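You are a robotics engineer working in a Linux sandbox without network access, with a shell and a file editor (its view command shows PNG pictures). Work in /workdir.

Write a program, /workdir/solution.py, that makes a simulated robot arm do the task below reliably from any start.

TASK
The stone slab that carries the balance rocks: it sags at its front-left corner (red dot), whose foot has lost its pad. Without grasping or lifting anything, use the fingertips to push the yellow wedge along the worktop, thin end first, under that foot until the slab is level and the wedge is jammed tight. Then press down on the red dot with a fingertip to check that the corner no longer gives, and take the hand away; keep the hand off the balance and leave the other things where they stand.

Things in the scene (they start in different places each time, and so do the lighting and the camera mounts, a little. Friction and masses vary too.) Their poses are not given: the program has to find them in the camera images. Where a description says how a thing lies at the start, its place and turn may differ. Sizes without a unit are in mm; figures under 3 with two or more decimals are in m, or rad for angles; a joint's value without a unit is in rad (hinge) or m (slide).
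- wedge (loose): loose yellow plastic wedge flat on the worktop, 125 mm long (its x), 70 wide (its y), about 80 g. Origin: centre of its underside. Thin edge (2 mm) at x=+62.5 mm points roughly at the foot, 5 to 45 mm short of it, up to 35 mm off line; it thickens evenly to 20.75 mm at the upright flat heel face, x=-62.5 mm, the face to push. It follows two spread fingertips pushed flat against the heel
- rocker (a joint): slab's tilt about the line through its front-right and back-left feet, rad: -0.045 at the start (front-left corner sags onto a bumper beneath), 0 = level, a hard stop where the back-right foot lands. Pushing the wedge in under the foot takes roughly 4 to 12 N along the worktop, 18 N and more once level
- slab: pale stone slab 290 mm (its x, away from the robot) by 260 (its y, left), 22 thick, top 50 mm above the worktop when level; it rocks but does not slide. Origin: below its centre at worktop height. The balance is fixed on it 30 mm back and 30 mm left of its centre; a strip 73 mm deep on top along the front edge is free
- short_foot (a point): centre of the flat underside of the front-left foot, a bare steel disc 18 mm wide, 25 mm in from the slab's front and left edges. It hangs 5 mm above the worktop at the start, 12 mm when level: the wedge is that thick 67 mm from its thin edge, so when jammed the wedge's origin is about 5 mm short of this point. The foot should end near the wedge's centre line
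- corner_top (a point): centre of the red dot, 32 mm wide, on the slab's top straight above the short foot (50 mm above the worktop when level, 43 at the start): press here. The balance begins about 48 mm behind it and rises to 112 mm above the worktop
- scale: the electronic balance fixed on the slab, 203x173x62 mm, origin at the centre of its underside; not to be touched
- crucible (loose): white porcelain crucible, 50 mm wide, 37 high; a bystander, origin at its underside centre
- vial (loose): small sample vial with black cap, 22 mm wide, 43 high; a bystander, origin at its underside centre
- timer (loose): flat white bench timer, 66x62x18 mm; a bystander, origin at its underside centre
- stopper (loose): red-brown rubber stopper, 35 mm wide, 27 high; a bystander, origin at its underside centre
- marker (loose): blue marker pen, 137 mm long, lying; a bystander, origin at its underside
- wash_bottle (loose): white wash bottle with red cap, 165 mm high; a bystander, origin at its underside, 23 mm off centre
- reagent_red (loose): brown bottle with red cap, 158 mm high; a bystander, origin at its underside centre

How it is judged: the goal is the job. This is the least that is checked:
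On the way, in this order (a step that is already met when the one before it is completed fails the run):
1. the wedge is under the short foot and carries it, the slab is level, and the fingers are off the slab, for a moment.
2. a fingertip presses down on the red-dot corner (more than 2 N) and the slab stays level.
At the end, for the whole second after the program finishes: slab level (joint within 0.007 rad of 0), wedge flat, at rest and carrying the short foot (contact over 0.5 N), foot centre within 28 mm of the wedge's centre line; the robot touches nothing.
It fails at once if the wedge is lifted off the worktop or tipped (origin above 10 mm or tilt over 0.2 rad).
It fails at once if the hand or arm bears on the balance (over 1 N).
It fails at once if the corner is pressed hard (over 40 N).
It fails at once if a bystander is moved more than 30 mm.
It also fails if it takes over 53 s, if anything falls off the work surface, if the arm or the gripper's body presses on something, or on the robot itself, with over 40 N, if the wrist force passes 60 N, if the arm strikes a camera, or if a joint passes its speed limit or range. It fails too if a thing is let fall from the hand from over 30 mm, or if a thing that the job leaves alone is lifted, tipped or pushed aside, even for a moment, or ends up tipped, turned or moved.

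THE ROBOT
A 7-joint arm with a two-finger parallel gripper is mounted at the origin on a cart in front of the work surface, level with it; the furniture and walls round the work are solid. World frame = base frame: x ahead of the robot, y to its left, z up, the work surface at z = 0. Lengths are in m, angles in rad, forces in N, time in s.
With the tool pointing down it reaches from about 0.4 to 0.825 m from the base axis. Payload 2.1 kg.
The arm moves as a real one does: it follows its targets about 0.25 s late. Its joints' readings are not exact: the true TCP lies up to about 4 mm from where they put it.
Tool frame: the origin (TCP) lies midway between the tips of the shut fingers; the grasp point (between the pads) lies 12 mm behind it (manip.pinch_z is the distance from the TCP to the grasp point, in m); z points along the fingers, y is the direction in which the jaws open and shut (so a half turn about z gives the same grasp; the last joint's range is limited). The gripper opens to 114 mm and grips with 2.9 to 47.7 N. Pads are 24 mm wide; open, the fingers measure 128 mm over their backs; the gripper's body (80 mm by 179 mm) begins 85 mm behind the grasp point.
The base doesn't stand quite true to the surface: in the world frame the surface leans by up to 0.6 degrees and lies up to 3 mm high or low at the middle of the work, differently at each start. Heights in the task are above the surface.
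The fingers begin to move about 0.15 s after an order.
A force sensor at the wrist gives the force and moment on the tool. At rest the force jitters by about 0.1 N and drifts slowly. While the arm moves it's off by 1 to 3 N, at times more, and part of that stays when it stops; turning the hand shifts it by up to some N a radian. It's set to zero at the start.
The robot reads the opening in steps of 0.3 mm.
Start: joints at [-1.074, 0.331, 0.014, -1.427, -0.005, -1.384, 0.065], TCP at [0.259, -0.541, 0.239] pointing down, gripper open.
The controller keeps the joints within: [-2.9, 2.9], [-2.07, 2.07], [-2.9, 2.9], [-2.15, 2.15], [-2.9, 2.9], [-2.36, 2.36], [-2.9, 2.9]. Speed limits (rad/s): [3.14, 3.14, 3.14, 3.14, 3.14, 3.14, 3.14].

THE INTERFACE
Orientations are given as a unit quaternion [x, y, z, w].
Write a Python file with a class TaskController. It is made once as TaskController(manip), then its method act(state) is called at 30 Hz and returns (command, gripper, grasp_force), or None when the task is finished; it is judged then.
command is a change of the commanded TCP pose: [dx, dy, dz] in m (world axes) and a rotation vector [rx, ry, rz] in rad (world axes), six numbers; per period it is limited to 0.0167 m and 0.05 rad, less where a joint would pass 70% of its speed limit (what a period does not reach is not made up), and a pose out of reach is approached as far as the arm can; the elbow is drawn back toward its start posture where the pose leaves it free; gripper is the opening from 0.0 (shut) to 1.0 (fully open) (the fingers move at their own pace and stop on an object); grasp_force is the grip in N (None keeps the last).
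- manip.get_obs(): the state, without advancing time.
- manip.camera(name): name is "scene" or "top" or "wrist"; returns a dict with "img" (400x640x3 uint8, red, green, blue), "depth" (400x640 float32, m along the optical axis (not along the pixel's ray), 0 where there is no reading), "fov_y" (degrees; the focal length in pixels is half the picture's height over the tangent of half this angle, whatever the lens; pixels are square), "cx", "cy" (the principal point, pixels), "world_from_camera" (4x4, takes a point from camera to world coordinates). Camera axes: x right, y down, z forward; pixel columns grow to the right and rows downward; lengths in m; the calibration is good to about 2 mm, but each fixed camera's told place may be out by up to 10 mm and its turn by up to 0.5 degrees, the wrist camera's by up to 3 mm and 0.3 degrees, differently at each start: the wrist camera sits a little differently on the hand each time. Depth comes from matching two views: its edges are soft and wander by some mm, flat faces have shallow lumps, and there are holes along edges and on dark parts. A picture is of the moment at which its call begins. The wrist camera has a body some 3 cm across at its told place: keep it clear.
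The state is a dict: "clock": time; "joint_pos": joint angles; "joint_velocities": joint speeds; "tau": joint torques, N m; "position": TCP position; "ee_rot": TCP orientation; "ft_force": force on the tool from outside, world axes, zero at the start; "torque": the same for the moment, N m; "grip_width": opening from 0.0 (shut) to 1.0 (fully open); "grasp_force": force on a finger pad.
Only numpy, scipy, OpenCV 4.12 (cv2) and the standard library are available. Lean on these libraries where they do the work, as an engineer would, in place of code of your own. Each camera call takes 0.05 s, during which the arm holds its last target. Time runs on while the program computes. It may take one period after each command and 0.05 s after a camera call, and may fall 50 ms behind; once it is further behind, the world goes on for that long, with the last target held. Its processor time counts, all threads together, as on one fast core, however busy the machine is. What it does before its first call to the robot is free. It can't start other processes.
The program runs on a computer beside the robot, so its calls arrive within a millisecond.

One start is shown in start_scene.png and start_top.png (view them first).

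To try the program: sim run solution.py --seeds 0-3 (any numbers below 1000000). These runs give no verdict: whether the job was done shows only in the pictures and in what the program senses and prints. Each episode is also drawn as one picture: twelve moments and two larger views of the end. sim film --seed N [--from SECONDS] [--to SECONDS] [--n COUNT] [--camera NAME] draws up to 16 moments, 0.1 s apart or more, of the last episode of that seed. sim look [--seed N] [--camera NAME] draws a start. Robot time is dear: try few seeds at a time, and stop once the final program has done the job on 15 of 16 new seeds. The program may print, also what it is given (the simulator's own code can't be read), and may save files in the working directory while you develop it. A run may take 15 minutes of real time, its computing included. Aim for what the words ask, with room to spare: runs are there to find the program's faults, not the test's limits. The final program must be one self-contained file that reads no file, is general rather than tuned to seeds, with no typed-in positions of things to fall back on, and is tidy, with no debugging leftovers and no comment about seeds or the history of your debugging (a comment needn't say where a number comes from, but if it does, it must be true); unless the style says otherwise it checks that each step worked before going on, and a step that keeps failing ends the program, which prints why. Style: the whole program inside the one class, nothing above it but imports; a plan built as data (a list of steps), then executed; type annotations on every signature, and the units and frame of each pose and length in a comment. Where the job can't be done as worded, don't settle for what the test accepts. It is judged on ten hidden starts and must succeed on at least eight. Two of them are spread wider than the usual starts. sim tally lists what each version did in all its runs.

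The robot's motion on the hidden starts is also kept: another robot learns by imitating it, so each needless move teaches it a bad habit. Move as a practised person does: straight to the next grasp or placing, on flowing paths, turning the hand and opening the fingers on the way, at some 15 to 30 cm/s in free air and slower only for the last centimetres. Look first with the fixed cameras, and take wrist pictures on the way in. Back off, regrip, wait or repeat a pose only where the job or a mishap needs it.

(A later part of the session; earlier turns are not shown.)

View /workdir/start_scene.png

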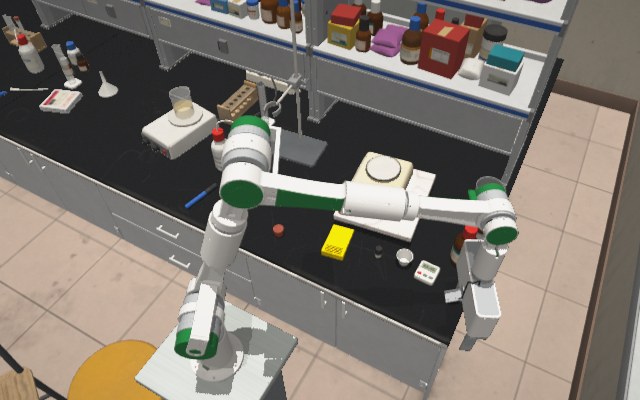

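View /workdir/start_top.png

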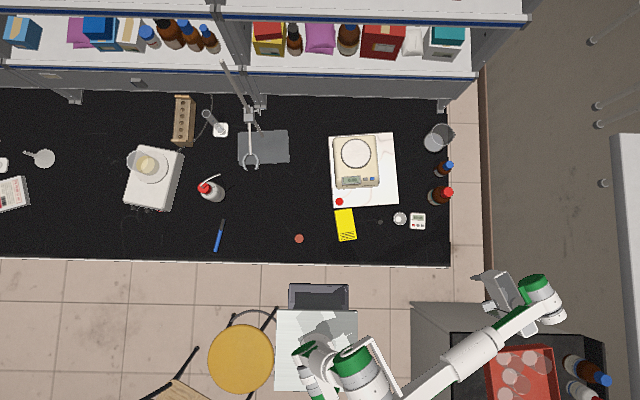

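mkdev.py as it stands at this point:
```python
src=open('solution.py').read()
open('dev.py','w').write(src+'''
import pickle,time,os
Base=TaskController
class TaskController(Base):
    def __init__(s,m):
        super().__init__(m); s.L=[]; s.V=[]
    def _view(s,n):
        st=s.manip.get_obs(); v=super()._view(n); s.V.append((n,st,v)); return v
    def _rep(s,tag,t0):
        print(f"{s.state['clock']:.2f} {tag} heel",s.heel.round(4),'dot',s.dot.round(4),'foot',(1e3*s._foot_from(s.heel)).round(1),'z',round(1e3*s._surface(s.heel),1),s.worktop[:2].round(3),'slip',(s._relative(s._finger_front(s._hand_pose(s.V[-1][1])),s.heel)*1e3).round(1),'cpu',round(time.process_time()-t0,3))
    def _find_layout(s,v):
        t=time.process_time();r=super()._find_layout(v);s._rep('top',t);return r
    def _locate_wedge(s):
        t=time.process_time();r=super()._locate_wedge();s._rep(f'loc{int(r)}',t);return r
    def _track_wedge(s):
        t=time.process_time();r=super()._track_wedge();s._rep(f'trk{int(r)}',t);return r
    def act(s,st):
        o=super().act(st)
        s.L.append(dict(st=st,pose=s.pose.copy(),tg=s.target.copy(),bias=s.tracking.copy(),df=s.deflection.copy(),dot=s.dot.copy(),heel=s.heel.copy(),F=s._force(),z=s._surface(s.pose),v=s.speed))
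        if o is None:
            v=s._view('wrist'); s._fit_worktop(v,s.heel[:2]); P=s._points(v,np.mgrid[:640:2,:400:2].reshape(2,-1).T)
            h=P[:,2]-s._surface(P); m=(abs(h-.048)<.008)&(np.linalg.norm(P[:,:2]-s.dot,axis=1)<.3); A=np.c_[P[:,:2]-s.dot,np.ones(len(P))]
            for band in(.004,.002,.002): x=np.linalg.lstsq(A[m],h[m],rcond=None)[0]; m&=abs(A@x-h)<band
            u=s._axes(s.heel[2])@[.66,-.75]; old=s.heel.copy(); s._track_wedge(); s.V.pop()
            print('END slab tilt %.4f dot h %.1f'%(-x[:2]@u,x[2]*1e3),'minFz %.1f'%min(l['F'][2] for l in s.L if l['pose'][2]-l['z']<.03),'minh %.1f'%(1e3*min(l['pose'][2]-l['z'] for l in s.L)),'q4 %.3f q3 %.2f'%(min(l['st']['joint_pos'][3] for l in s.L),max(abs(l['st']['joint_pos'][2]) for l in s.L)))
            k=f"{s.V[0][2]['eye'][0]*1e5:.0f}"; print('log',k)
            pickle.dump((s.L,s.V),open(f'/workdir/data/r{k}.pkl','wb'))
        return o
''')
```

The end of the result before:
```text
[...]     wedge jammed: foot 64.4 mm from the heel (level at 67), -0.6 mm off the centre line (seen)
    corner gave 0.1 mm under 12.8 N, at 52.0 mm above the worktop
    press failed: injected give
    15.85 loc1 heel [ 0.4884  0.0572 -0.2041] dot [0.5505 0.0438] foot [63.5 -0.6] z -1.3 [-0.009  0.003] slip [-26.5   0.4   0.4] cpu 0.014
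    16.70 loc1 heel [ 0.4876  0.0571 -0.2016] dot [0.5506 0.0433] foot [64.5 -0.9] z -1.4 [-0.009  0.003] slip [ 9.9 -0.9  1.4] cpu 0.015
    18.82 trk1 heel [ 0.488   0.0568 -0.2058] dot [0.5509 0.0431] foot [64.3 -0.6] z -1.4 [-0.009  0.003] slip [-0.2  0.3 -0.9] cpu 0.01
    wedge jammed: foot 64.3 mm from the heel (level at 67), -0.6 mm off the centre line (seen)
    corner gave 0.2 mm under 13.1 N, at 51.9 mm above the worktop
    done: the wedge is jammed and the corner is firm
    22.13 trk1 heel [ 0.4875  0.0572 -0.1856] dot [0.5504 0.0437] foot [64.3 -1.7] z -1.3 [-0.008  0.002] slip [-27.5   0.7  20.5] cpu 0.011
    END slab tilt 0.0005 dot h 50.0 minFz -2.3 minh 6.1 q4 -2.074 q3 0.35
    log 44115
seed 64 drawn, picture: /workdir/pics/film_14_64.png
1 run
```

```bash
cd /workdir; sed -n 1,345p solution.py; awk 'length>115' solution.py | wc -l; python3 - <<'E'
import ast
t=ast.parse(open('/workdir/solution.py').read())
print([type(n).__name__ for n in t.body])
print([f.name for f in ast.walk(t) if isinstance(f,ast.FunctionDef) and (f.returns is None or any(a.annotation is None and a.arg!='self' for a in f.args.args))])
E
```

```bash
cd /workdir; sim run solution.py --seeds 1000-1007
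```

```text
from collections import deque
from typing import Any, Callable, Generator, NamedTuple, Optional

import cv2
import numpy as np
from scipy.optimize import least_squares
from scipy.spatial.transform import Rotation


class TaskController:
    """Pushes the wedge under the slab's short foot, then tests the corner with a fingertip.

    Units are m, rad, s and N, and the frame is the world (base) frame, unless a comment
    says otherwise.
    A hand pose is [x, y, z, yaw, lean, roll] of the TCP: with all angles zero the fingers
    point straight down and the jaws open along world y; lean > 0 brings the wrist ahead of
    the fingertips.
    A heel pose is [x, y, yaw]: the middle of the wedge's heel face, and the heading of its
    thin end. The heel frame has its origin there, x toward the thin end and y to the left.
    """

    # An action yields once per control period and returns why it failed, or None.
    Action = Generator[None, None, Optional[str]]

    class Step(NamedTuple):
        name: str
        action: Callable[[], Any]
        check: Callable[[], Optional[str]]  # why the step did not work, or None
        redo_from: str                      # the step to resume at after a failure
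        back_off: bool = True               # whether to take the hand clear before that

    # The things (m).
    WEDGE_LENGTH = 0.125
    WEDGE_WIDTH = 0.070
    HEEL_HEIGHT = 0.02075
    TIP_HEIGHT = 0.002
    SEATED = 0.067          # heel to foot centre along heel x, once the slab is level
    DOT_WIDTH = 0.032
    DOT_SAGGED = 0.043      # height of the dot above the worktop at the start
    DOT_LEVEL = 0.050       # the same once level

    # The robot.
    PERIOD = 1 / 30         # s
    MAX_OPENING = 0.114     # m
    FINGER_HALF = 0.012     # m, half a finger's width along tool x
    SHOULDER_HEIGHT = 0.214  # m, world z
    HAND_LENGTH = 0.340     # m, wrist centre to TCP
    MIN_STRETCH = 0.485     # m, least shoulder-to-wrist distance that spares the elbow's limit
    MAX_SHIFT = 0.016       # m per period
    MAX_TURN = 0.048        # rad per period
    SAG = 0.00028           # m/N, how far the soft arm dips its fingertips as it pushes
    LAGS = 0.14 - 0.11 * np.log(1 - (np.arange(8) + 0.5) / 8)  # s, spread of the arm's delay

    # The motion.
    SPREAD = 0.044          # m, opening for the push: both fingers well within the heel
    TIP_CLEARANCE = 0.008   # m, fingertips above the worktop while pushing
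    STANDOFF = 0.014        # m, fingers behind the heel before the push
    HOVER = 0.007           # m, fingertips above the dot where the press begins
    FREE_SPEED = 0.28       # m/s
    ACCELERATION = 0.55     # m/s^2
    PUSH_SPEED = 0.045      # m/s
    SEAT_SPEED = 0.030      # m/s
    PRESS_SPEED = 0.014     # m/s
    MAX_STEER = 0.4         # m of the foot's offset taken out per m pushed
    JAM_FORCE = 21.0        # N, along the worktop
    STUCK_FORCE = 32.0      # N, the most it gets while the wedge is short of its seat
    PRESS_FORCE = 10.0      # N, downward
    MAX_TRIES = 3           # per step
    LAST_RETRY = 36.0       # s, after which another try would overrun the time allowed

    def __init__(self, manip: Any) -> None:
        self.manip = manip
        self.plan = [
            self.Step("survey", self._survey, self._check_layout, "survey", back_off=False),
            self.Step("reach", self._reach_heel, self._check_behind_heel, "reach"),
            self.Step("push", self._push_wedge, self._check_seated, "reach"),
            self.Step("cross", self._cross_to_dot, self._check_over_dot, "cross"),
            self.Step("press", self._press_dot, self._check_firm, "reach"),
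            self.Step("withdraw", self._withdraw, self._check_clear, "withdraw", back_off=False),
        ]
        self.runner = self._run_plan()

        self.state: dict = {}
        self.pose = np.zeros(6)         # hand pose, measured
        self.target = np.zeros(6)       # hand pose, wanted
        self.sent = np.zeros(6)         # hand pose, sum of the commands so far
        self.tracking = np.zeros(4)     # free-air offset of pose from sent (xyz) and extra lag (s)
        self.doubt = np.diag([0.004, 0.004, 0.004, 0.04]) ** 2  # covariance of `tracking`
        self.deflection = np.zeros(3)   # xyz by which contact holds the TCP back
        self.history: deque = deque(maxlen=30)  # (clock, sent pose)
        self.speed = 0.0                # m/s, of the target along its path
        self.opening = 1.0              # share of the full opening
        self.in_contact = False
        self.force_zero = np.zeros(3)   # N, world axes: the sensor's reading in free air

        self.worktop = np.zeros(3)      # plane z = a x + b y + c, as [a, b, c]
        self.heel = np.zeros(3)         # heel pose
        self.dot = np.zeros(2)          # xy of the dot, and so of the foot below it
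        self.seen_from_wrist = False    # whether the wrist camera has yet placed the wedge
        self.give = 0.0                 # m, how far the corner sank when pressed
        self.press_height = 0.0         # m above the worktop, fingertips under load

    # ------------------------------------------------------------------ execution

    def act(self, state: dict) -> Optional[tuple[np.ndarray, float, None]]:
        self._sense(state)
        try:
            next(self.runner)
        except StopIteration:
            return None
        change = self.target - np.r_[self.tracking[:3], 0.0, 0.0, 0.0] - self.sent
        change[:3] /= max(1.0, np.linalg.norm(change[:3]) / self.MAX_SHIFT)
        change[3:] /= max(1.0, np.linalg.norm(change[3:]) / self.MAX_TURN)
        turn = self._rotation(self.sent + change) * self._rotation(self.sent).inv()
        self.sent = self.sent + change
        self.history.append((self.manip.get_obs()["clock"], self.sent))
        return np.r_[change[:3], turn.as_rotvec()], self.opening, None

    def _run_plan(self) -> Generator[None, None, None]:
        names = [step.name for step in self.plan]
        failures = dict.fromkeys(names, 0)
        index = 0
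        while index < len(self.plan):
            step = self.plan[index]
            fault = (yield from step.action()) or step.check()
            if fault is None:
                index += 1
                continue
            failures[step.name] += 1
            print(f"{step.name} failed: {fault}")
            if step.back_off:
                yield from self._withdraw()
            if failures[step.name] >= self.MAX_TRIES or self.state["clock"] > self.LAST_RETRY:
                print(f"giving up at step '{step.name}': {fault}")
                return
            index = names.index(step.redo_from)
        print("done: the wedge is jammed and the corner is firm")

    def _sense(self, state: dict) -> None:
        """Reads the hand pose and compares it with where the commands should have brought it.

        In free air a Kalman filter learns the arm's offset and lag from the difference; in
        contact what is left of the difference is the arm's deflection.
        """
        self.state = state
        self.pose = self._hand_pose(state)
        if not self.history:
            self.sent = np.r_[self.pose[:4], 0.0, 0.0]
            self.target = self.sent.copy()
            self.history.append((state["clock"], self.sent))
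        times, poses = map(np.array, zip(*self.history))
        expected, earlier = (
            np.array([np.interp(moment - self.LAGS, times, axis).mean() for axis in poses.T[:3]])
            for moment in (state["clock"], state["clock"] - self.PERIOD))
        model = np.c_[np.eye(3), (earlier - expected) / self.PERIOD]
        self.deflection = self.pose[:3] - expected - model @ self.tracking
        if not self.in_contact:
            self.doubt += np.diag([0.0001, 0.0001, 0.0001, 0.0]) ** 2
            gain = self.doubt @ model.T @ np.linalg.inv(model @ self.doubt @ model.T + 0.003 ** 2 * np.eye(3))
            self.tracking += gain @ self.deflection
            self.doubt -= gain @ model @ self.doubt

    def _force(self) -> np.ndarray:
        """Contact force on the hand (N, world axes)."""
        return self.state["ft_force"] - self.force_zero

    # ------------------------------------------------------------------ steps

    def _survey(self) -> Action:
        """Finds the worktop, the wedge and the dot with the top camera."""
        fault = self._find_layout(self._view("top"))
        if fault:
            yield
        return fault

    def _check_layout(self) -> Optional[str]:
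        ahead, aside = self._foot_from(self.heel)  # m, heel frame
        if abs(np.arctan2(aside, ahead)) > 0.6:
            return "the wedge does not point at the foot"
        return None

    def _reach_heel(self) -> Action:
        """Swoops down behind the heel, correcting the aim with wrist pictures on the way."""
        self.opening = self.SPREAD / self.MAX_OPENING
        seen = False
        way = (self._behind_heel() - self.target)[:3]  # m, world axes
        lead, tail = np.r_[0.55 * way[:2], 0.0], np.r_[0.0, 0.0, -0.7 * way[2]]  # m, world axes
        next_look = 0.16  # m, height of the TCP above its goal
        for _ in self._travel(self._behind_heel, lead, tail, self.PUSH_SPEED):
            offset = (self.pose - self._behind_heel())[:3]  # m, world axes
            if offset[2] < next_look and np.hypot(*offset[:2]) < 0.15:
                found = self._locate_wedge()
                seen |= found
                next_look = offset[2] - (0.075 if found else 0.02)
            if offset[2] < 0.075 and not seen:
                return "the wrist camera did not find the wedge"
            if self.state["ft_force"][2] > 12.0:
                return "the fingers came down on something"
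            yield
        return None

    def _check_behind_heel(self) -> Optional[str]:
        behind, aside, turn = self._relative(self.heel, self._finger_front(self.pose))  # heel frame
        if behind > -0.004 or abs(aside) > 0.012 or abs(turn) > 0.15:
            return "the fingers are not behind the heel"
        return None

    def _push_wedge(self) -> Action:
        """Drives the wedge home, then unloads the fingers so that they cannot drag it up."""
        fault = yield from self._drive_wedge()
        clear = self._shifted(self._finger_front(self.pose), np.array([-0.010, 0.0, 0.0]))  # heel pose
        goal = self._pushing_pose(np.r_[clear[:2], self.target[3]])  # hand pose
        third = (goal - self.target)[:3] / 3  # m, world axes
        self.speed = 0.0
        yield from self._travel(goal.copy, third, -third, self.PUSH_SPEED)
        return fault

    def _drive_wedge(self) -> Action:
        """Pushes until the wedge jams, steering its centre line onto the foot."""
        front = self._finger_front(self.target)  # heel pose that the fingers are sent to
        slip = np.zeros(3)      # the wedge's heel pose in the frame of the fingers' front
        travel = 0.0            # m that `front` has advanced
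        next_look = self.STANDOFF + 0.022  # m of travel
        free_readings: deque = deque(maxlen=6)
        force = 0.0             # N along the push, smoothed
        while True:
            self.in_contact = travel > self.STANDOFF
            if not self.in_contact:
                free_readings.append(self.state["ft_force"])
                self.force_zero = np.mean(free_readings, axis=0)
            force += 0.5 * (-self._force()[:2] @ self._heading(front[2]) - force)

            # Where the foot will lie (m, heel frame) once the arm has caught up.
            ahead, aside = self._foot_from(self._shifted(front + np.r_[self.deflection[:2], 0.0], slip))
            if self.in_contact:
                self.heel = self._shifted(self._finger_front(self.pose), slip)
            to_go = self._foot_from(self.heel)[0] - self.SEATED  # m, along heel x
            enough = np.interp(to_go, [0.002, 0.006], [self.JAM_FORCE, self.STUCK_FORCE])  # N
            if force > enough:
                return None
            if to_go < -0.015 or travel > 0.22:
                return "the wedge went past its seat without jamming"
            if travel > next_look and to_go > 0.008:
                next_look = travel + 0.018
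                fingers = self._finger_front(self._hand_pose(self.manip.get_obs()))  # heel pose
                if self._track_wedge():
                    slip = self._relative(fingers, self.heel)
                if abs(slip[1]) > 0.012 or abs(slip[2]) > 0.2:
                    return "the wedge slipped off the fingertips"

            self.speed = min(np.interp(to_go, [0.01, 0.025], [self.SEAT_SPEED, self.PUSH_SPEED]),
                             0.01 + 0.002 * (enough - force))
            steer = 0.0  # m to the left per m ahead
            if self.in_contact and to_go > 0.006:
                run = max(0.6 * (ahead - self.SEATED), 0.02)  # m in which to get on line
                steer = np.clip(aside / run, -self.MAX_STEER, self.MAX_STEER)
            advance = self.speed * self.PERIOD  # m
            # The steering is shared between a sideways drift and a turn about the heel.
            front = self._shifted(front, advance * np.array([1.0, 0.4 * steer, 0.6 * steer / ahead]))
            travel += advance
            self.target = self._pushing_pose(front)
            self.target[2] += self.SAG * max(0.0, force - 1.5)
            yield

    def _check_seated(self) -> Optional[str]:
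        source = "seen" if self._track_wedge() else "felt"
        ahead, aside = self._foot_from(self.heel)  # m, heel frame
        print(f"wedge jammed: foot {1e3 * ahead:.1f} mm from the heel (level at {1e3 * self.SEATED:.0f}), "
              f"{1e3 * aside:.1f} mm off the centre line ({source})")
        if ahead - self.SEATED > 0.006:
            return "the wedge stuck before the slab was level"
        if abs(aside) > 0.024:
            return "the foot is too near the wedge's side"
        return None

    def _cross_to_dot(self) -> Action:
        """Arcs up from the heel and over the slab's edge, shutting the fingers on the way."""
        lead = np.r_[-0.018 * self._heading(self.heel[2]), 0.065]  # m, world axes
        tail = np.r_[-0.010 * self._heading(self.heel[2]), 0.050]  # m, world axes
        for _ in self._travel(self._over_dot, lead, tail, self.PRESS_SPEED):
            if self.pose[2] > self._surface(self.pose) + self.HEEL_HEIGHT:
                self.opening = 0.0
                self.in_contact = False
            yield
        return None

    def _check_over_dot(self) -> Optional[str]:
        if np.linalg.norm(self.pose[:2] - self.dot) > self.DOT_WIDTH / 2:
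            return "the fingertips are not over the dot"
        return None

    def _press_dot(self) -> Action:
        """Presses on the dot and measures how far it sinks under the load."""
        free_readings: deque = deque(maxlen=4)
        touch_height = None     # m above the worktop, at the first touch
        loaded = 0              # periods spent near the full load
        while loaded < 10:
            height = self.pose[2] - self._surface(self.dot)  # m above the worktop
            if not free_readings or height > self.DOT_LEVEL + 0.006:
                free_readings.append(self.state["ft_force"])
                self.force_zero = np.mean(free_readings, axis=0)
            force = self._force()[2]  # N, upward on the fingertips
            if touch_height is None and force > 2.5:
                touch_height, self.in_contact = height, True
            if self.target[2] - self._surface(self.dot) < self.DOT_SAGGED - 0.012:
                return "the fingertips met nothing firm at the dot"
            loaded += force > 0.75 * self.PRESS_FORCE
            self.speed = self.PRESS_SPEED
            if touch_height is not None:
                self.speed = np.clip(0.0004 * (self.PRESS_FORCE - force), -0.005, 0.005)
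            self.target = self.target - [0, 0, self.speed * self.PERIOD, 0, 0, 0]
            yield
        self.give, self.press_height = touch_height - height, height
        return None

    def _check_firm(self) -> Optional[str]:
        print(f"corner gave {1e3 * self.give:.1f} mm under {self._force()[2]:.1f} N, "
              f"at {1e3 * self.press_height:.1f} mm above the worktop")
        return "the corner still gives" if self.give > 0.002 else None

    def _withdraw(self) -> Action:
        """Takes the hand up and back, away from the slab."""
        back = -self._heading(self.target[3])
        goal = self.target + np.r_[0.05 * back, 0.11, 0.0, 0.0, 0.0]  # hand pose
        goal[4] = self._lean(goal[:3], goal[3])
        self.speed = 0.0
        lead, tail = np.r_[0.005 * back, 0.04], np.r_[-0.025 * back, -0.03]  # m, world axes
        yield from self._travel(goal.copy, lead, tail, 0.0)
        for _ in range(8):  # the arm trails its target
            yield
        self.in_contact = False
        return None

    def _check_clear(self) -> Optional[str]:
        if self.pose[2] < self._surface(self.pose) + self.DOT_LEVEL + 0.04:
            return "the hand is still down by the slab"
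        return None

    # ------------------------------------------------------------------ motion

    def _travel(self, goal_of: Callable[[], np.ndarray], lead: np.ndarray, tail: np.ndarray,
                end_speed: float) -> Generator[None, None, None]:
        """Leads the target along a cubic Bezier curve to a hand pose that may be revised.

        lead and tail (m, world axes) place the inner control points from the start and from
0
['ImportFrom', 'ImportFrom', 'Import', 'Import', 'ImportFrom', 'ImportFrom', 'ClassDef']
[]
```

```text
seed 1000: ran (12.48 s)
  peaks (forces smoothed over 0.04 s; joint_speed as a share of its limit): {'wrist_N': 24.43, 'joint_speed': 0.17}
  printed:
    wedge jammed: foot 63.1 mm from the heel (level at 67), -0.2 mm off the centre line (seen)
    corner gave 0.2 mm under 12.1 N, at 48.0 mm above the worktop
    done: the wedge is jammed and the corner is firm
seed 1001: ran (11.63 s)
  peaks (forces smoothed over 0.04 s; joint_speed as a share of its limit): {'wrist_N': 25.48, 'joint_speed': 0.18}
  printed:
    wedge jammed: foot 64.4 mm from the heel (level at 67), -0.8 mm off the centre line (seen)
    corner gave 0.1 mm under 10.2 N, at 50.5 mm above the worktop
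    done: the wedge is jammed and the corner is firm
seed 1002: ran (11.9 s)
  peaks (forces smoothed over 0.04 s; joint_speed as a share of its limit): {'wrist_N': 25.13, 'joint_speed': 0.18}
  printed:
    wedge jammed: foot 64.6 mm from the heel (level at 67), -2.8 mm off the centre line (seen)
    corner gave 0.1 mm under 11.8 N, at 48.6 mm above the worktop
    done: the wedge is jammed and the corner is firm
seed 1003: ran (12.08 s)
  peaks (forces smoothed over 0.04 s; joint_speed as a share of its limit): {'wrist_N': 24.97, 'joint_speed': 0.17}
  printed:
    wedge jammed: foot 63.9 mm from the heel (level at 67), -0.8 mm off the centre line (seen)
    corner gave 0.1 mm under 14.1 N, at 49.7 mm above the worktop
    done: the wedge is jammed and the corner is firm
seed 1004: ran (11.63 s)
  peaks (forces smoothed over 0.04 s; joint_speed as a share of its limit): {'wrist_N': 25.56, 'joint_speed': 0.17}
  printed:
    wedge jammed: foot 64.0 mm from the heel (level at 67), 0.7 mm off the centre line (seen)
    corner gave 0.1 mm under 13.5 N, at 47.4 mm above the worktop
    done: the wedge is jammed and the corner is firm
seed 1005: ran (11.57 s)
  peaks (forces smoothed over 0.04 s; joint_speed as a share of its limit): {'wrist_N': 25.31, 'joint_speed': 0.17}
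  printed:
    wedge jammed: foot 63.6 mm from the heel (level at 67), -2.1 mm off the centre line (seen)
    corner gave 0.1 mm under 13.7 N, at 48.0 mm above the worktop
    done: the wedge is jammed and the corner is firm
seed 1006: ran (11.5 s)
  peaks (forces smoothed over 0.04 s; joint_speed as a share of its limit): {'wrist_N': 25.38, 'joint_speed': 0.18}
  printed:
    wedge jammed: foot 63.8 mm from the heel (level at 67), -1.0 mm off the centre line (seen)
    corner gave 0.1 mm under 13.3 N, at 52.5 mm above the worktop
    done: the wedge is jammed and the corner is firm
seed 1007: ran (11.7 s)
  peaks (forces smoothed over 0.04 s; joint_speed as a share of its limit): {'wrist_N': 26.95, 'joint_speed': 0.17}
  printed:
    wedge jammed: foot 64.2 mm from the heel (level at 67), -0.1 mm off the centre line (seen)
    corner gave 0.2 mm under 12.6 N, at 50.1 mm above the worktop
    done: the wedge is jammed and the corner is firm
seed 1000 drawn, picture: /workdir/pics/film_22_1000.png
seed 1001 drawn, picture: /workdir/pics/film_22_1001.png
seed 1002 drawn, picture: /workdir/pics/film_22_1002.png
seed 1003 drawn, picture: /workdir/pics/film_22_1003.png
seed 1004 drawn, picture: /workdir/pics/film_22_1004.png
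seed 1005 drawn, picture: /workdir/pics/film_22_1005.png
seed 1006 drawn, picture: /workdir/pics/film_22_1006.png
seed 1007 drawn, picture: /workdir/pics/film_22_1007.png
8 run
```

```bash
cd /workdir; python3 - <<'E'
import pickle,numpy as np
for k in (41132,38771,38660,40013,40352,44115):
    L,V=pickle.load(open(f'data/r{k}.pkl','rb'))
    i=next(i for i,l in enumerate(L) if np.linalg.norm(l['tg'][:2]-l['dot'])<1e-6)
    print(k,'trail at end of cross %.1f'%(1e3*np.linalg.norm(L[i]['pose'][:2]-L[i]['dot'])),'settled %.1f'%(1e3*np.linalg.norm(L[i]['df'][:2])),'Fz',np.round([l['F'][2] for l in L[i+1:i+28]],1))
s=open('solution.py').read()
def rep(a,b):
    global s
    assert s.count(a)==1,a
    s=s.replace(a,b)
rep('''    def _force(self)''','''    def _settled(self) -> np.ndarray:
        """The hand pose that the arm will come to once it has caught up with its target."""
        return self.target + np.r_[self.deflection, 0.0, 0.0, 0.0]

    def _force(self)''')
rep('''        behind, aside, turn = self._relative(self.heel, self._finger_front(self.pose))  # heel frame
        if behind > -0.004 or abs(aside) > 0.012 or abs(turn) > 0.15:''','''        behind, aside, _ = self._relative(self.heel, self._finger_front(self._settled()))  # m, heel frame
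        if behind > -0.004 or abs(aside) > 0.008:''')
rep("np.linalg.norm(self.pose[:2] - self.dot) >","np.linalg.norm(self._settled()[:2] - self.dot) >")
rep('''            if touch_height is None and force > 2.5:
''','''            if force < 1.5:
                touch_height = None
            elif touch_height is None and force > 2.5:
''')
rep("# m above the worktop, at the first touch","# m above the worktop, where the present touch began")
rep("loaded += force > 0.75 * self.PRESS_FORCE","loaded += bool(force > 0.75 * self.PRESS_FORCE)")
rep("                continue\n            failures","                continue\n            failures")
rep('''        if fault:
            yield
''','''        if fault:
            yield  # let time pass before another picture
''')
open('solution.py','w').write(s)
E
sim run solution.py --seeds 2000-2007 | grep -v drawn
```

```text
41132 trail at end of cross 14.4 settled 2.5 Fz [ 0.  -0.1 -0.2 -0.2  0.5 -0.1  0.2 -0.  -0.2 -0.1 -0.  -0.3 -0.2 -0.2
 -0.3 -0.2 -0.1 -0.  -0.  -0.2  0.1  0.4  0.4  0.2  2.2  4.3  5.9]
38771 trail at end of cross 15.3 settled 2.0 Fz [ 0.   0.1 -0.4 -0.5 -0.9 -0.1 -0.2 -0.1  0.3  0.4  0.  -0.1  0.3  0.2
 -0.   0.5  0.1  0.6  0.4  0.7  0.5  0.1  0.3  0.5  0.   0.7  0.3]
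38660 trail at end of cross 14.4 settled 1.6 Fz [ 0.  -0.4 -0.4 -0.3  0.1 -0.2 -0.2  0.1  0.2 -0.3  0.2  0.  -0.1 -0.
 -0.1 -0.2 -0.2 -0.2 -0.1  0.1  0.2 -0.2 -0.3 -0.1  0.5  3.7  3.4]
40013 trail at end of cross 15.6 settled 2.0 Fz [ 0.  -0.3 -0.4 -0.8 -0.3  0.1  0.2 -0.  -0.1 -0.2 -0.5  0.1  0.1  0.5
  0.2  0.5  0.4 -0.  -0.1 -0.1  2.6  3.1  4.9  7.6  7.7  8.5  9.5]
40352 trail at end of cross 14.4 settled 1.6 Fz [ 0.  -0.1 -0.1 -0.1  0.2  0.4 -0.1 -0.2 -0.3 -0.3  0.1  0.2  0.4  0.2
  0.1  0.4  0.3  0.4  0.   0.2  2.5  4.1  5.5  6.4  7.1  8.6  9.2]
44115 trail at end of cross 15.0 settled 1.0 Fz [ 0.  -0.  -0.  -0.5 -0.5  0.1  0.3  0.2 -0.2 -0.4  0.2  0.3  0.3  0.1
  0.3  0.3  0.3  0.7  4.1  4.6  5.5  7.6  9.4  9.6 11.  11.2 11.6]
seed 2000: ran (12.55 s)
  peaks (forces smoothed over 0.04 s; joint_speed as a share of its limit): {'wrist_N': 25.19, 'joint_speed': 0.18}
  printed:
    wedge jammed: foot 63.7 mm from the heel (level at 67), 0.7 mm off the centre line (seen)
    corner gave 0.1 mm under 12.1 N, at 48.2 mm above the worktop
    done: the wedge is jammed and the corner is firm
seed 2001: ran (11.87 s)
  peaks (forces smoothed over 0.04 s; joint_speed as a share of its limit): {'wrist_N': 26.05, 'joint_speed': 0.17}
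  printed:
    wedge jammed: foot 64.1 mm from the heel (level at 67), -2.2 mm off the centre line (seen)
    corner gave 0.1 mm under 11.4 N, at 49.1 mm above the worktop
    done: the wedge is jammed and the corner is firm
seed 2002: ran (11.85 s)
  peaks (forces smoothed over 0.04 s; joint_speed as a share of its limit): {'wrist_N': 25.16, 'joint_speed': 0.17}
  printed:
    wedge jammed: foot 64.2 mm from the heel (level at 67), -0.1 mm off the centre line (seen)
    corner gave 0.1 mm under 11.0 N, at 50.3 mm above the worktop
    done: the wedge is jammed and the corner is firm
seed 2003: ran (11.92 s)
  peaks (forces smoothed over 0.04 s; joint_speed as a share of its limit): {'wrist_N': 25.25, 'joint_speed': 0.18}
  printed:
    wedge jammed: foot 63.7 mm from the heel (level at 67), 0.8 mm off the centre line (seen)
    corner gave 0.2 mm under 13.0 N, at 51.1 mm above the worktop
    done: the wedge is jammed and the corner is firm
seed 2004: ran (11.53 s)
  peaks (forces smoothed over 0.04 s; joint_speed as a share of its limit): {'wrist_N': 25.71, 'joint_speed': 0.17}
  printed:
    wedge jammed: foot 64.1 mm from the heel (level at 67), -1.2 mm off the centre line (seen)
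    corner gave 0.2 mm under 11.4 N, at 51.1 mm above the worktop
    done: the wedge is jammed and the corner is firm
seed 2005: ran (11.83 s)
  peaks (forces smoothed over 0.04 s; joint_speed as a share of its limit): {'wrist_N': 25.04, 'joint_speed': 0.18}
  printed:
    wedge jammed: foot 63.9 mm from the heel (level at 67), -0.7 mm off the centre line (seen)
    corner gave 0.1 mm under 12.9 N, at 50.3 mm above the worktop
    done: the wedge is jammed and the corner is firm
seed 2006: ran (11.67 s)
  peaks (forces smoothed over 0.04 s; joint_speed as a share of its limit): {'wrist_N': 25.3, 'joint_speed': 0.17}
  printed:
    wedge jammed: foot 63.9 mm from the heel (level at 67), -0.7 mm off the centre line (seen)
    corner gave 0.1 mm under 10.9 N, at 49.0 mm above the worktop
    done: the wedge is jammed and the corner is firm
seed 2007: ran (11.63 s)
  peaks (forces smoothed over 0.04 s; joint_speed as a share of its limit): {'wrist_N': 24.52, 'joint_speed': 0.17}
  printed:
    wedge jammed: foot 63.5 mm from the heel (level at 67), -0.6 mm off the centre line (seen)
    corner gave 0.1 mm under 12.2 N, at 50.4 mm above the worktop
    done: the wedge is jammed and the corner is firm
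8 run
```

```bash
cd /workdir; sim run solution.py --seeds 2008-2015 | grep -v drawn; python3 - <<'E'
import cv2,glob,numpy as np
T=[];D=[]
for s in range(2000,2016):
    im=cv2.imread(sorted(glob.glob(f'/workdir/pics/film_*_{s}.png'))[-1])
    t=cv2.resize(im[675:],None,fx=.4,fy=.4,interpolation=cv2.INTER_AREA);cv2.putText(t,str(s),(2,170),0,.6,(0,255,0),2);T.append(t)
cv2.imwrite('/workdir/pics/a.png',np.vstack([np.hstack(T[i:i+4]) for i in range(0,16,4)]))
E
sim tally
```

View /workdir/pics/a.png

```text
seed 2008: ran (11.7 s)
  peaks (forces smoothed over 0.04 s; joint_speed as a share of its limit): {'wrist_N': 24.94, 'joint_speed': 0.17}
  printed:
    wedge jammed: foot 64.1 mm from the heel (level at 67), 0.4 mm off the centre line (seen)
    corner gave 0.1 mm under 12.9 N, at 48.0 mm above the worktop
    done: the wedge is jammed and the corner is firm
seed 2009: ran (12.35 s)
  peaks (forces smoothed over 0.04 s; joint_speed as a share of its limit): {'wrist_N': 25.94, 'joint_speed': 0.18}
  printed:
    wedge jammed: foot 64.5 mm from the heel (level at 67), 0.1 mm off the centre line (seen)
    corner gave 0.2 mm under 11.2 N, at 50.3 mm above the worktop
    done: the wedge is jammed and the corner is firm
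seed 2010: ran (12.03 s)
  peaks (forces smoothed over 0.04 s; joint_speed as a share of its limit): {'wrist_N': 24.39, 'joint_speed': 0.17}
  printed:
    wedge jammed: foot 63.4 mm from the heel (level at 67), -2.7 mm off the centre line (seen)
    corner gave 0.1 mm under 10.6 N, at 49.6 mm above the worktop
    done: the wedge is jammed and the corner is firm
seed 2011: ran (11.77 s)
  peaks (forces smoothed over 0.04 s; joint_speed as a share of its limit): {'wrist_N': 25.75, 'joint_speed': 0.17}
  printed:
    wedge jammed: foot 64.2 mm from the heel (level at 67), -0.2 mm off the centre line (seen)
    corner gave 0.1 mm under 11.6 N, at 51.1 mm above the worktop
    done: the wedge is jammed and the corner is firm
seed 2012: ran (11.67 s)
  peaks (forces smoothed over 0.04 s; joint_speed as a share of its limit): {'wrist_N': 25.21, 'joint_speed': 0.17}
  printed:
    wedge jammed: foot 64.0 mm from the heel (level at 67), -3.1 mm off the centre line (seen)
    corner gave 0.2 mm under 11.6 N, at 47.8 mm above the worktop
    done: the wedge is jammed and the corner is firm
seed 2013: ran (11.95 s)
  peaks (forces smoothed over 0.04 s; joint_speed as a share of its limit): {'wrist_N': 25.84, 'joint_speed': 0.19}
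  printed:
    wedge jammed: foot 64.4 mm from the heel (level at 67), 1.2 mm off the centre line (seen)
    corner gave 0.1 mm under 13.7 N, at 50.9 mm above the worktop
    done: the wedge is jammed and the corner is firm
seed 2014: ran (11.23 s)
  peaks (forces smoothed over 0.04 s; joint_speed as a share of its limit): {'wrist_N': 25.39, 'joint_speed': 0.17}
  printed:
    wedge jammed: foot 63.3 mm from the heel (level at 67), -0.9 mm off the centre line (seen)
    corner gave 0.1 mm under 13.4 N, at 52.2 mm above the worktop
    done: the wedge is jammed and the corner is firm
seed 2015: ran (11.83 s)
  peaks (forces smoothed over 0.04 s; joint_speed as a share of its limit): {'wrist_N': 24.27, 'joint_speed': 0.17}
  printed:
    wedge jammed: foot 63.7 mm from the heel (level at 67), 0.2 mm off the centre line (seen)
    corner gave 0.1 mm under 14.0 N, at 48.3 mm above the worktop
    done: the wedge is jammed and the corner is firm
8 run
version 1, probe.py: 4 runs, on seeds 0-3; peak wrist force 0 N, highest fall 0 mm, largest shift of a thing to be left alone 0 mm
version 2, probe.py: 1 runs, on seeds 3; peak wrist force 0 N, highest fall 0 mm, largest shift of a thing to be left alone 0 mm
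version 3, dev.py: 1 runs, on seeds 1; peak wrist force 1 N, highest fall 0 mm, largest shift of a thing to be left alone 0 mm
version 4, dev.py: 1 runs, on seeds 1; peak wrist force 37 N, highest fall 0 mm, largest shift of a thing to be left alone 0 mm
version 5, dev.py: 1 runs, on seeds 2; peak wrist force 30 N, highest fall 0 mm, largest shift of a thing to be left alone 0 mm
version 6, dev.py: 5 runs, on seeds 20,41-42,53,59; peak wrist force 26 N, highest fall 0 mm, largest shift of a thing to be left alone 0 mm
version 7, fault.py: 1 runs, on seeds 64; peak wrist force 26 N, highest fall 0 mm, largest shift of a thing to be left alone 0 mm
version 8, solution.py: 8 runs, on seeds 1000-1007; peak wrist force 27 N, highest fall 0 mm, largest shift of a thing to be left alone 0 mm
version 9, solution.py as it stands: 16 runs, on seeds 2000-2015; peak wrist force 26 N, highest fall 0 mm, largest shift of a thing to be left alone 0 mm
```

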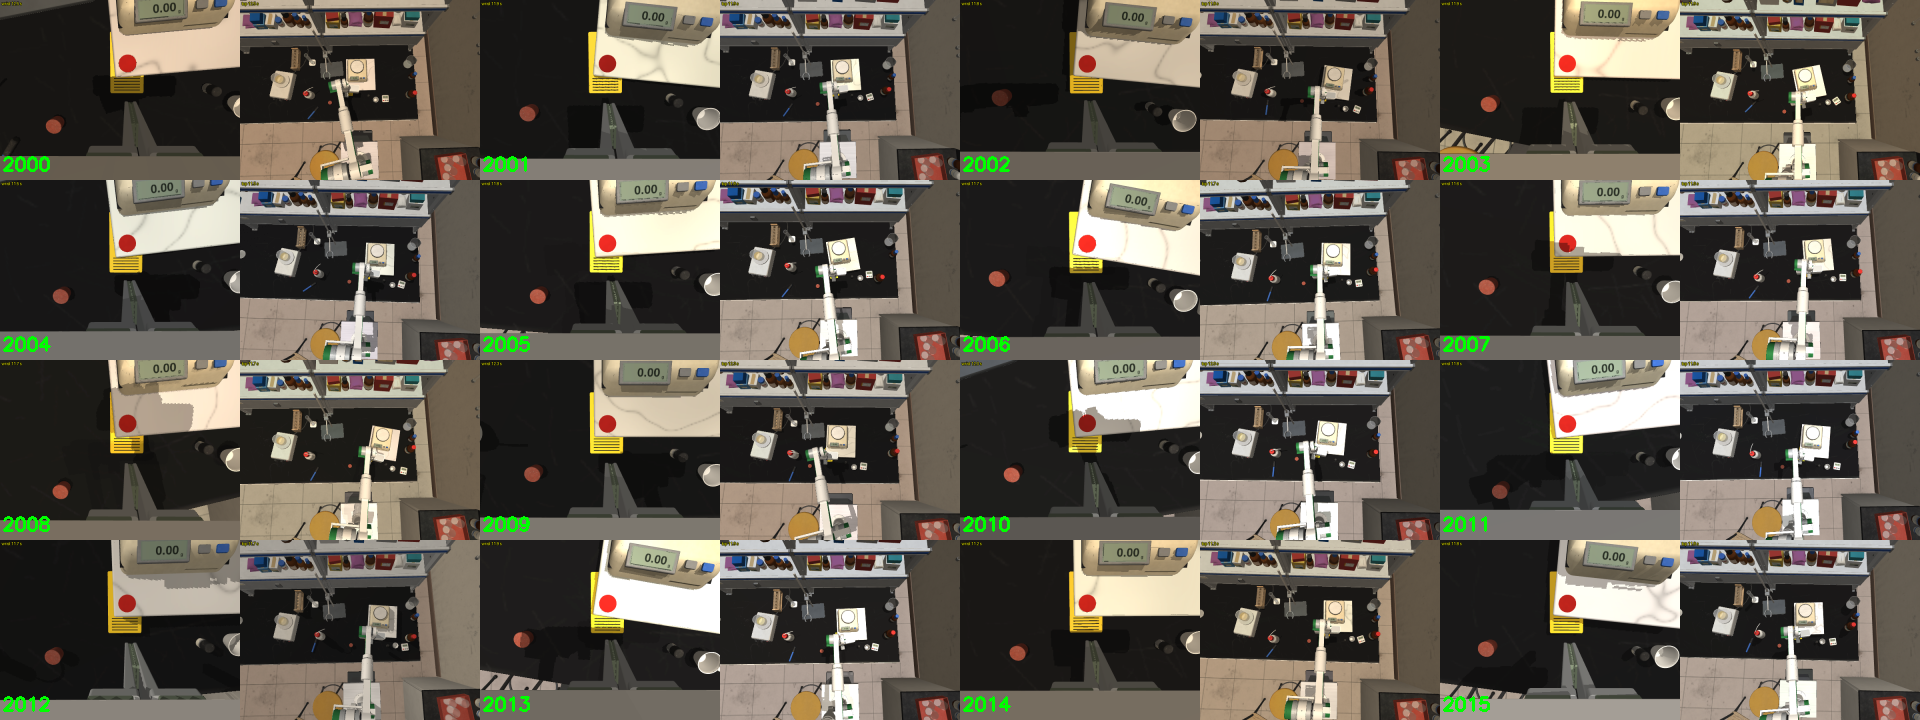

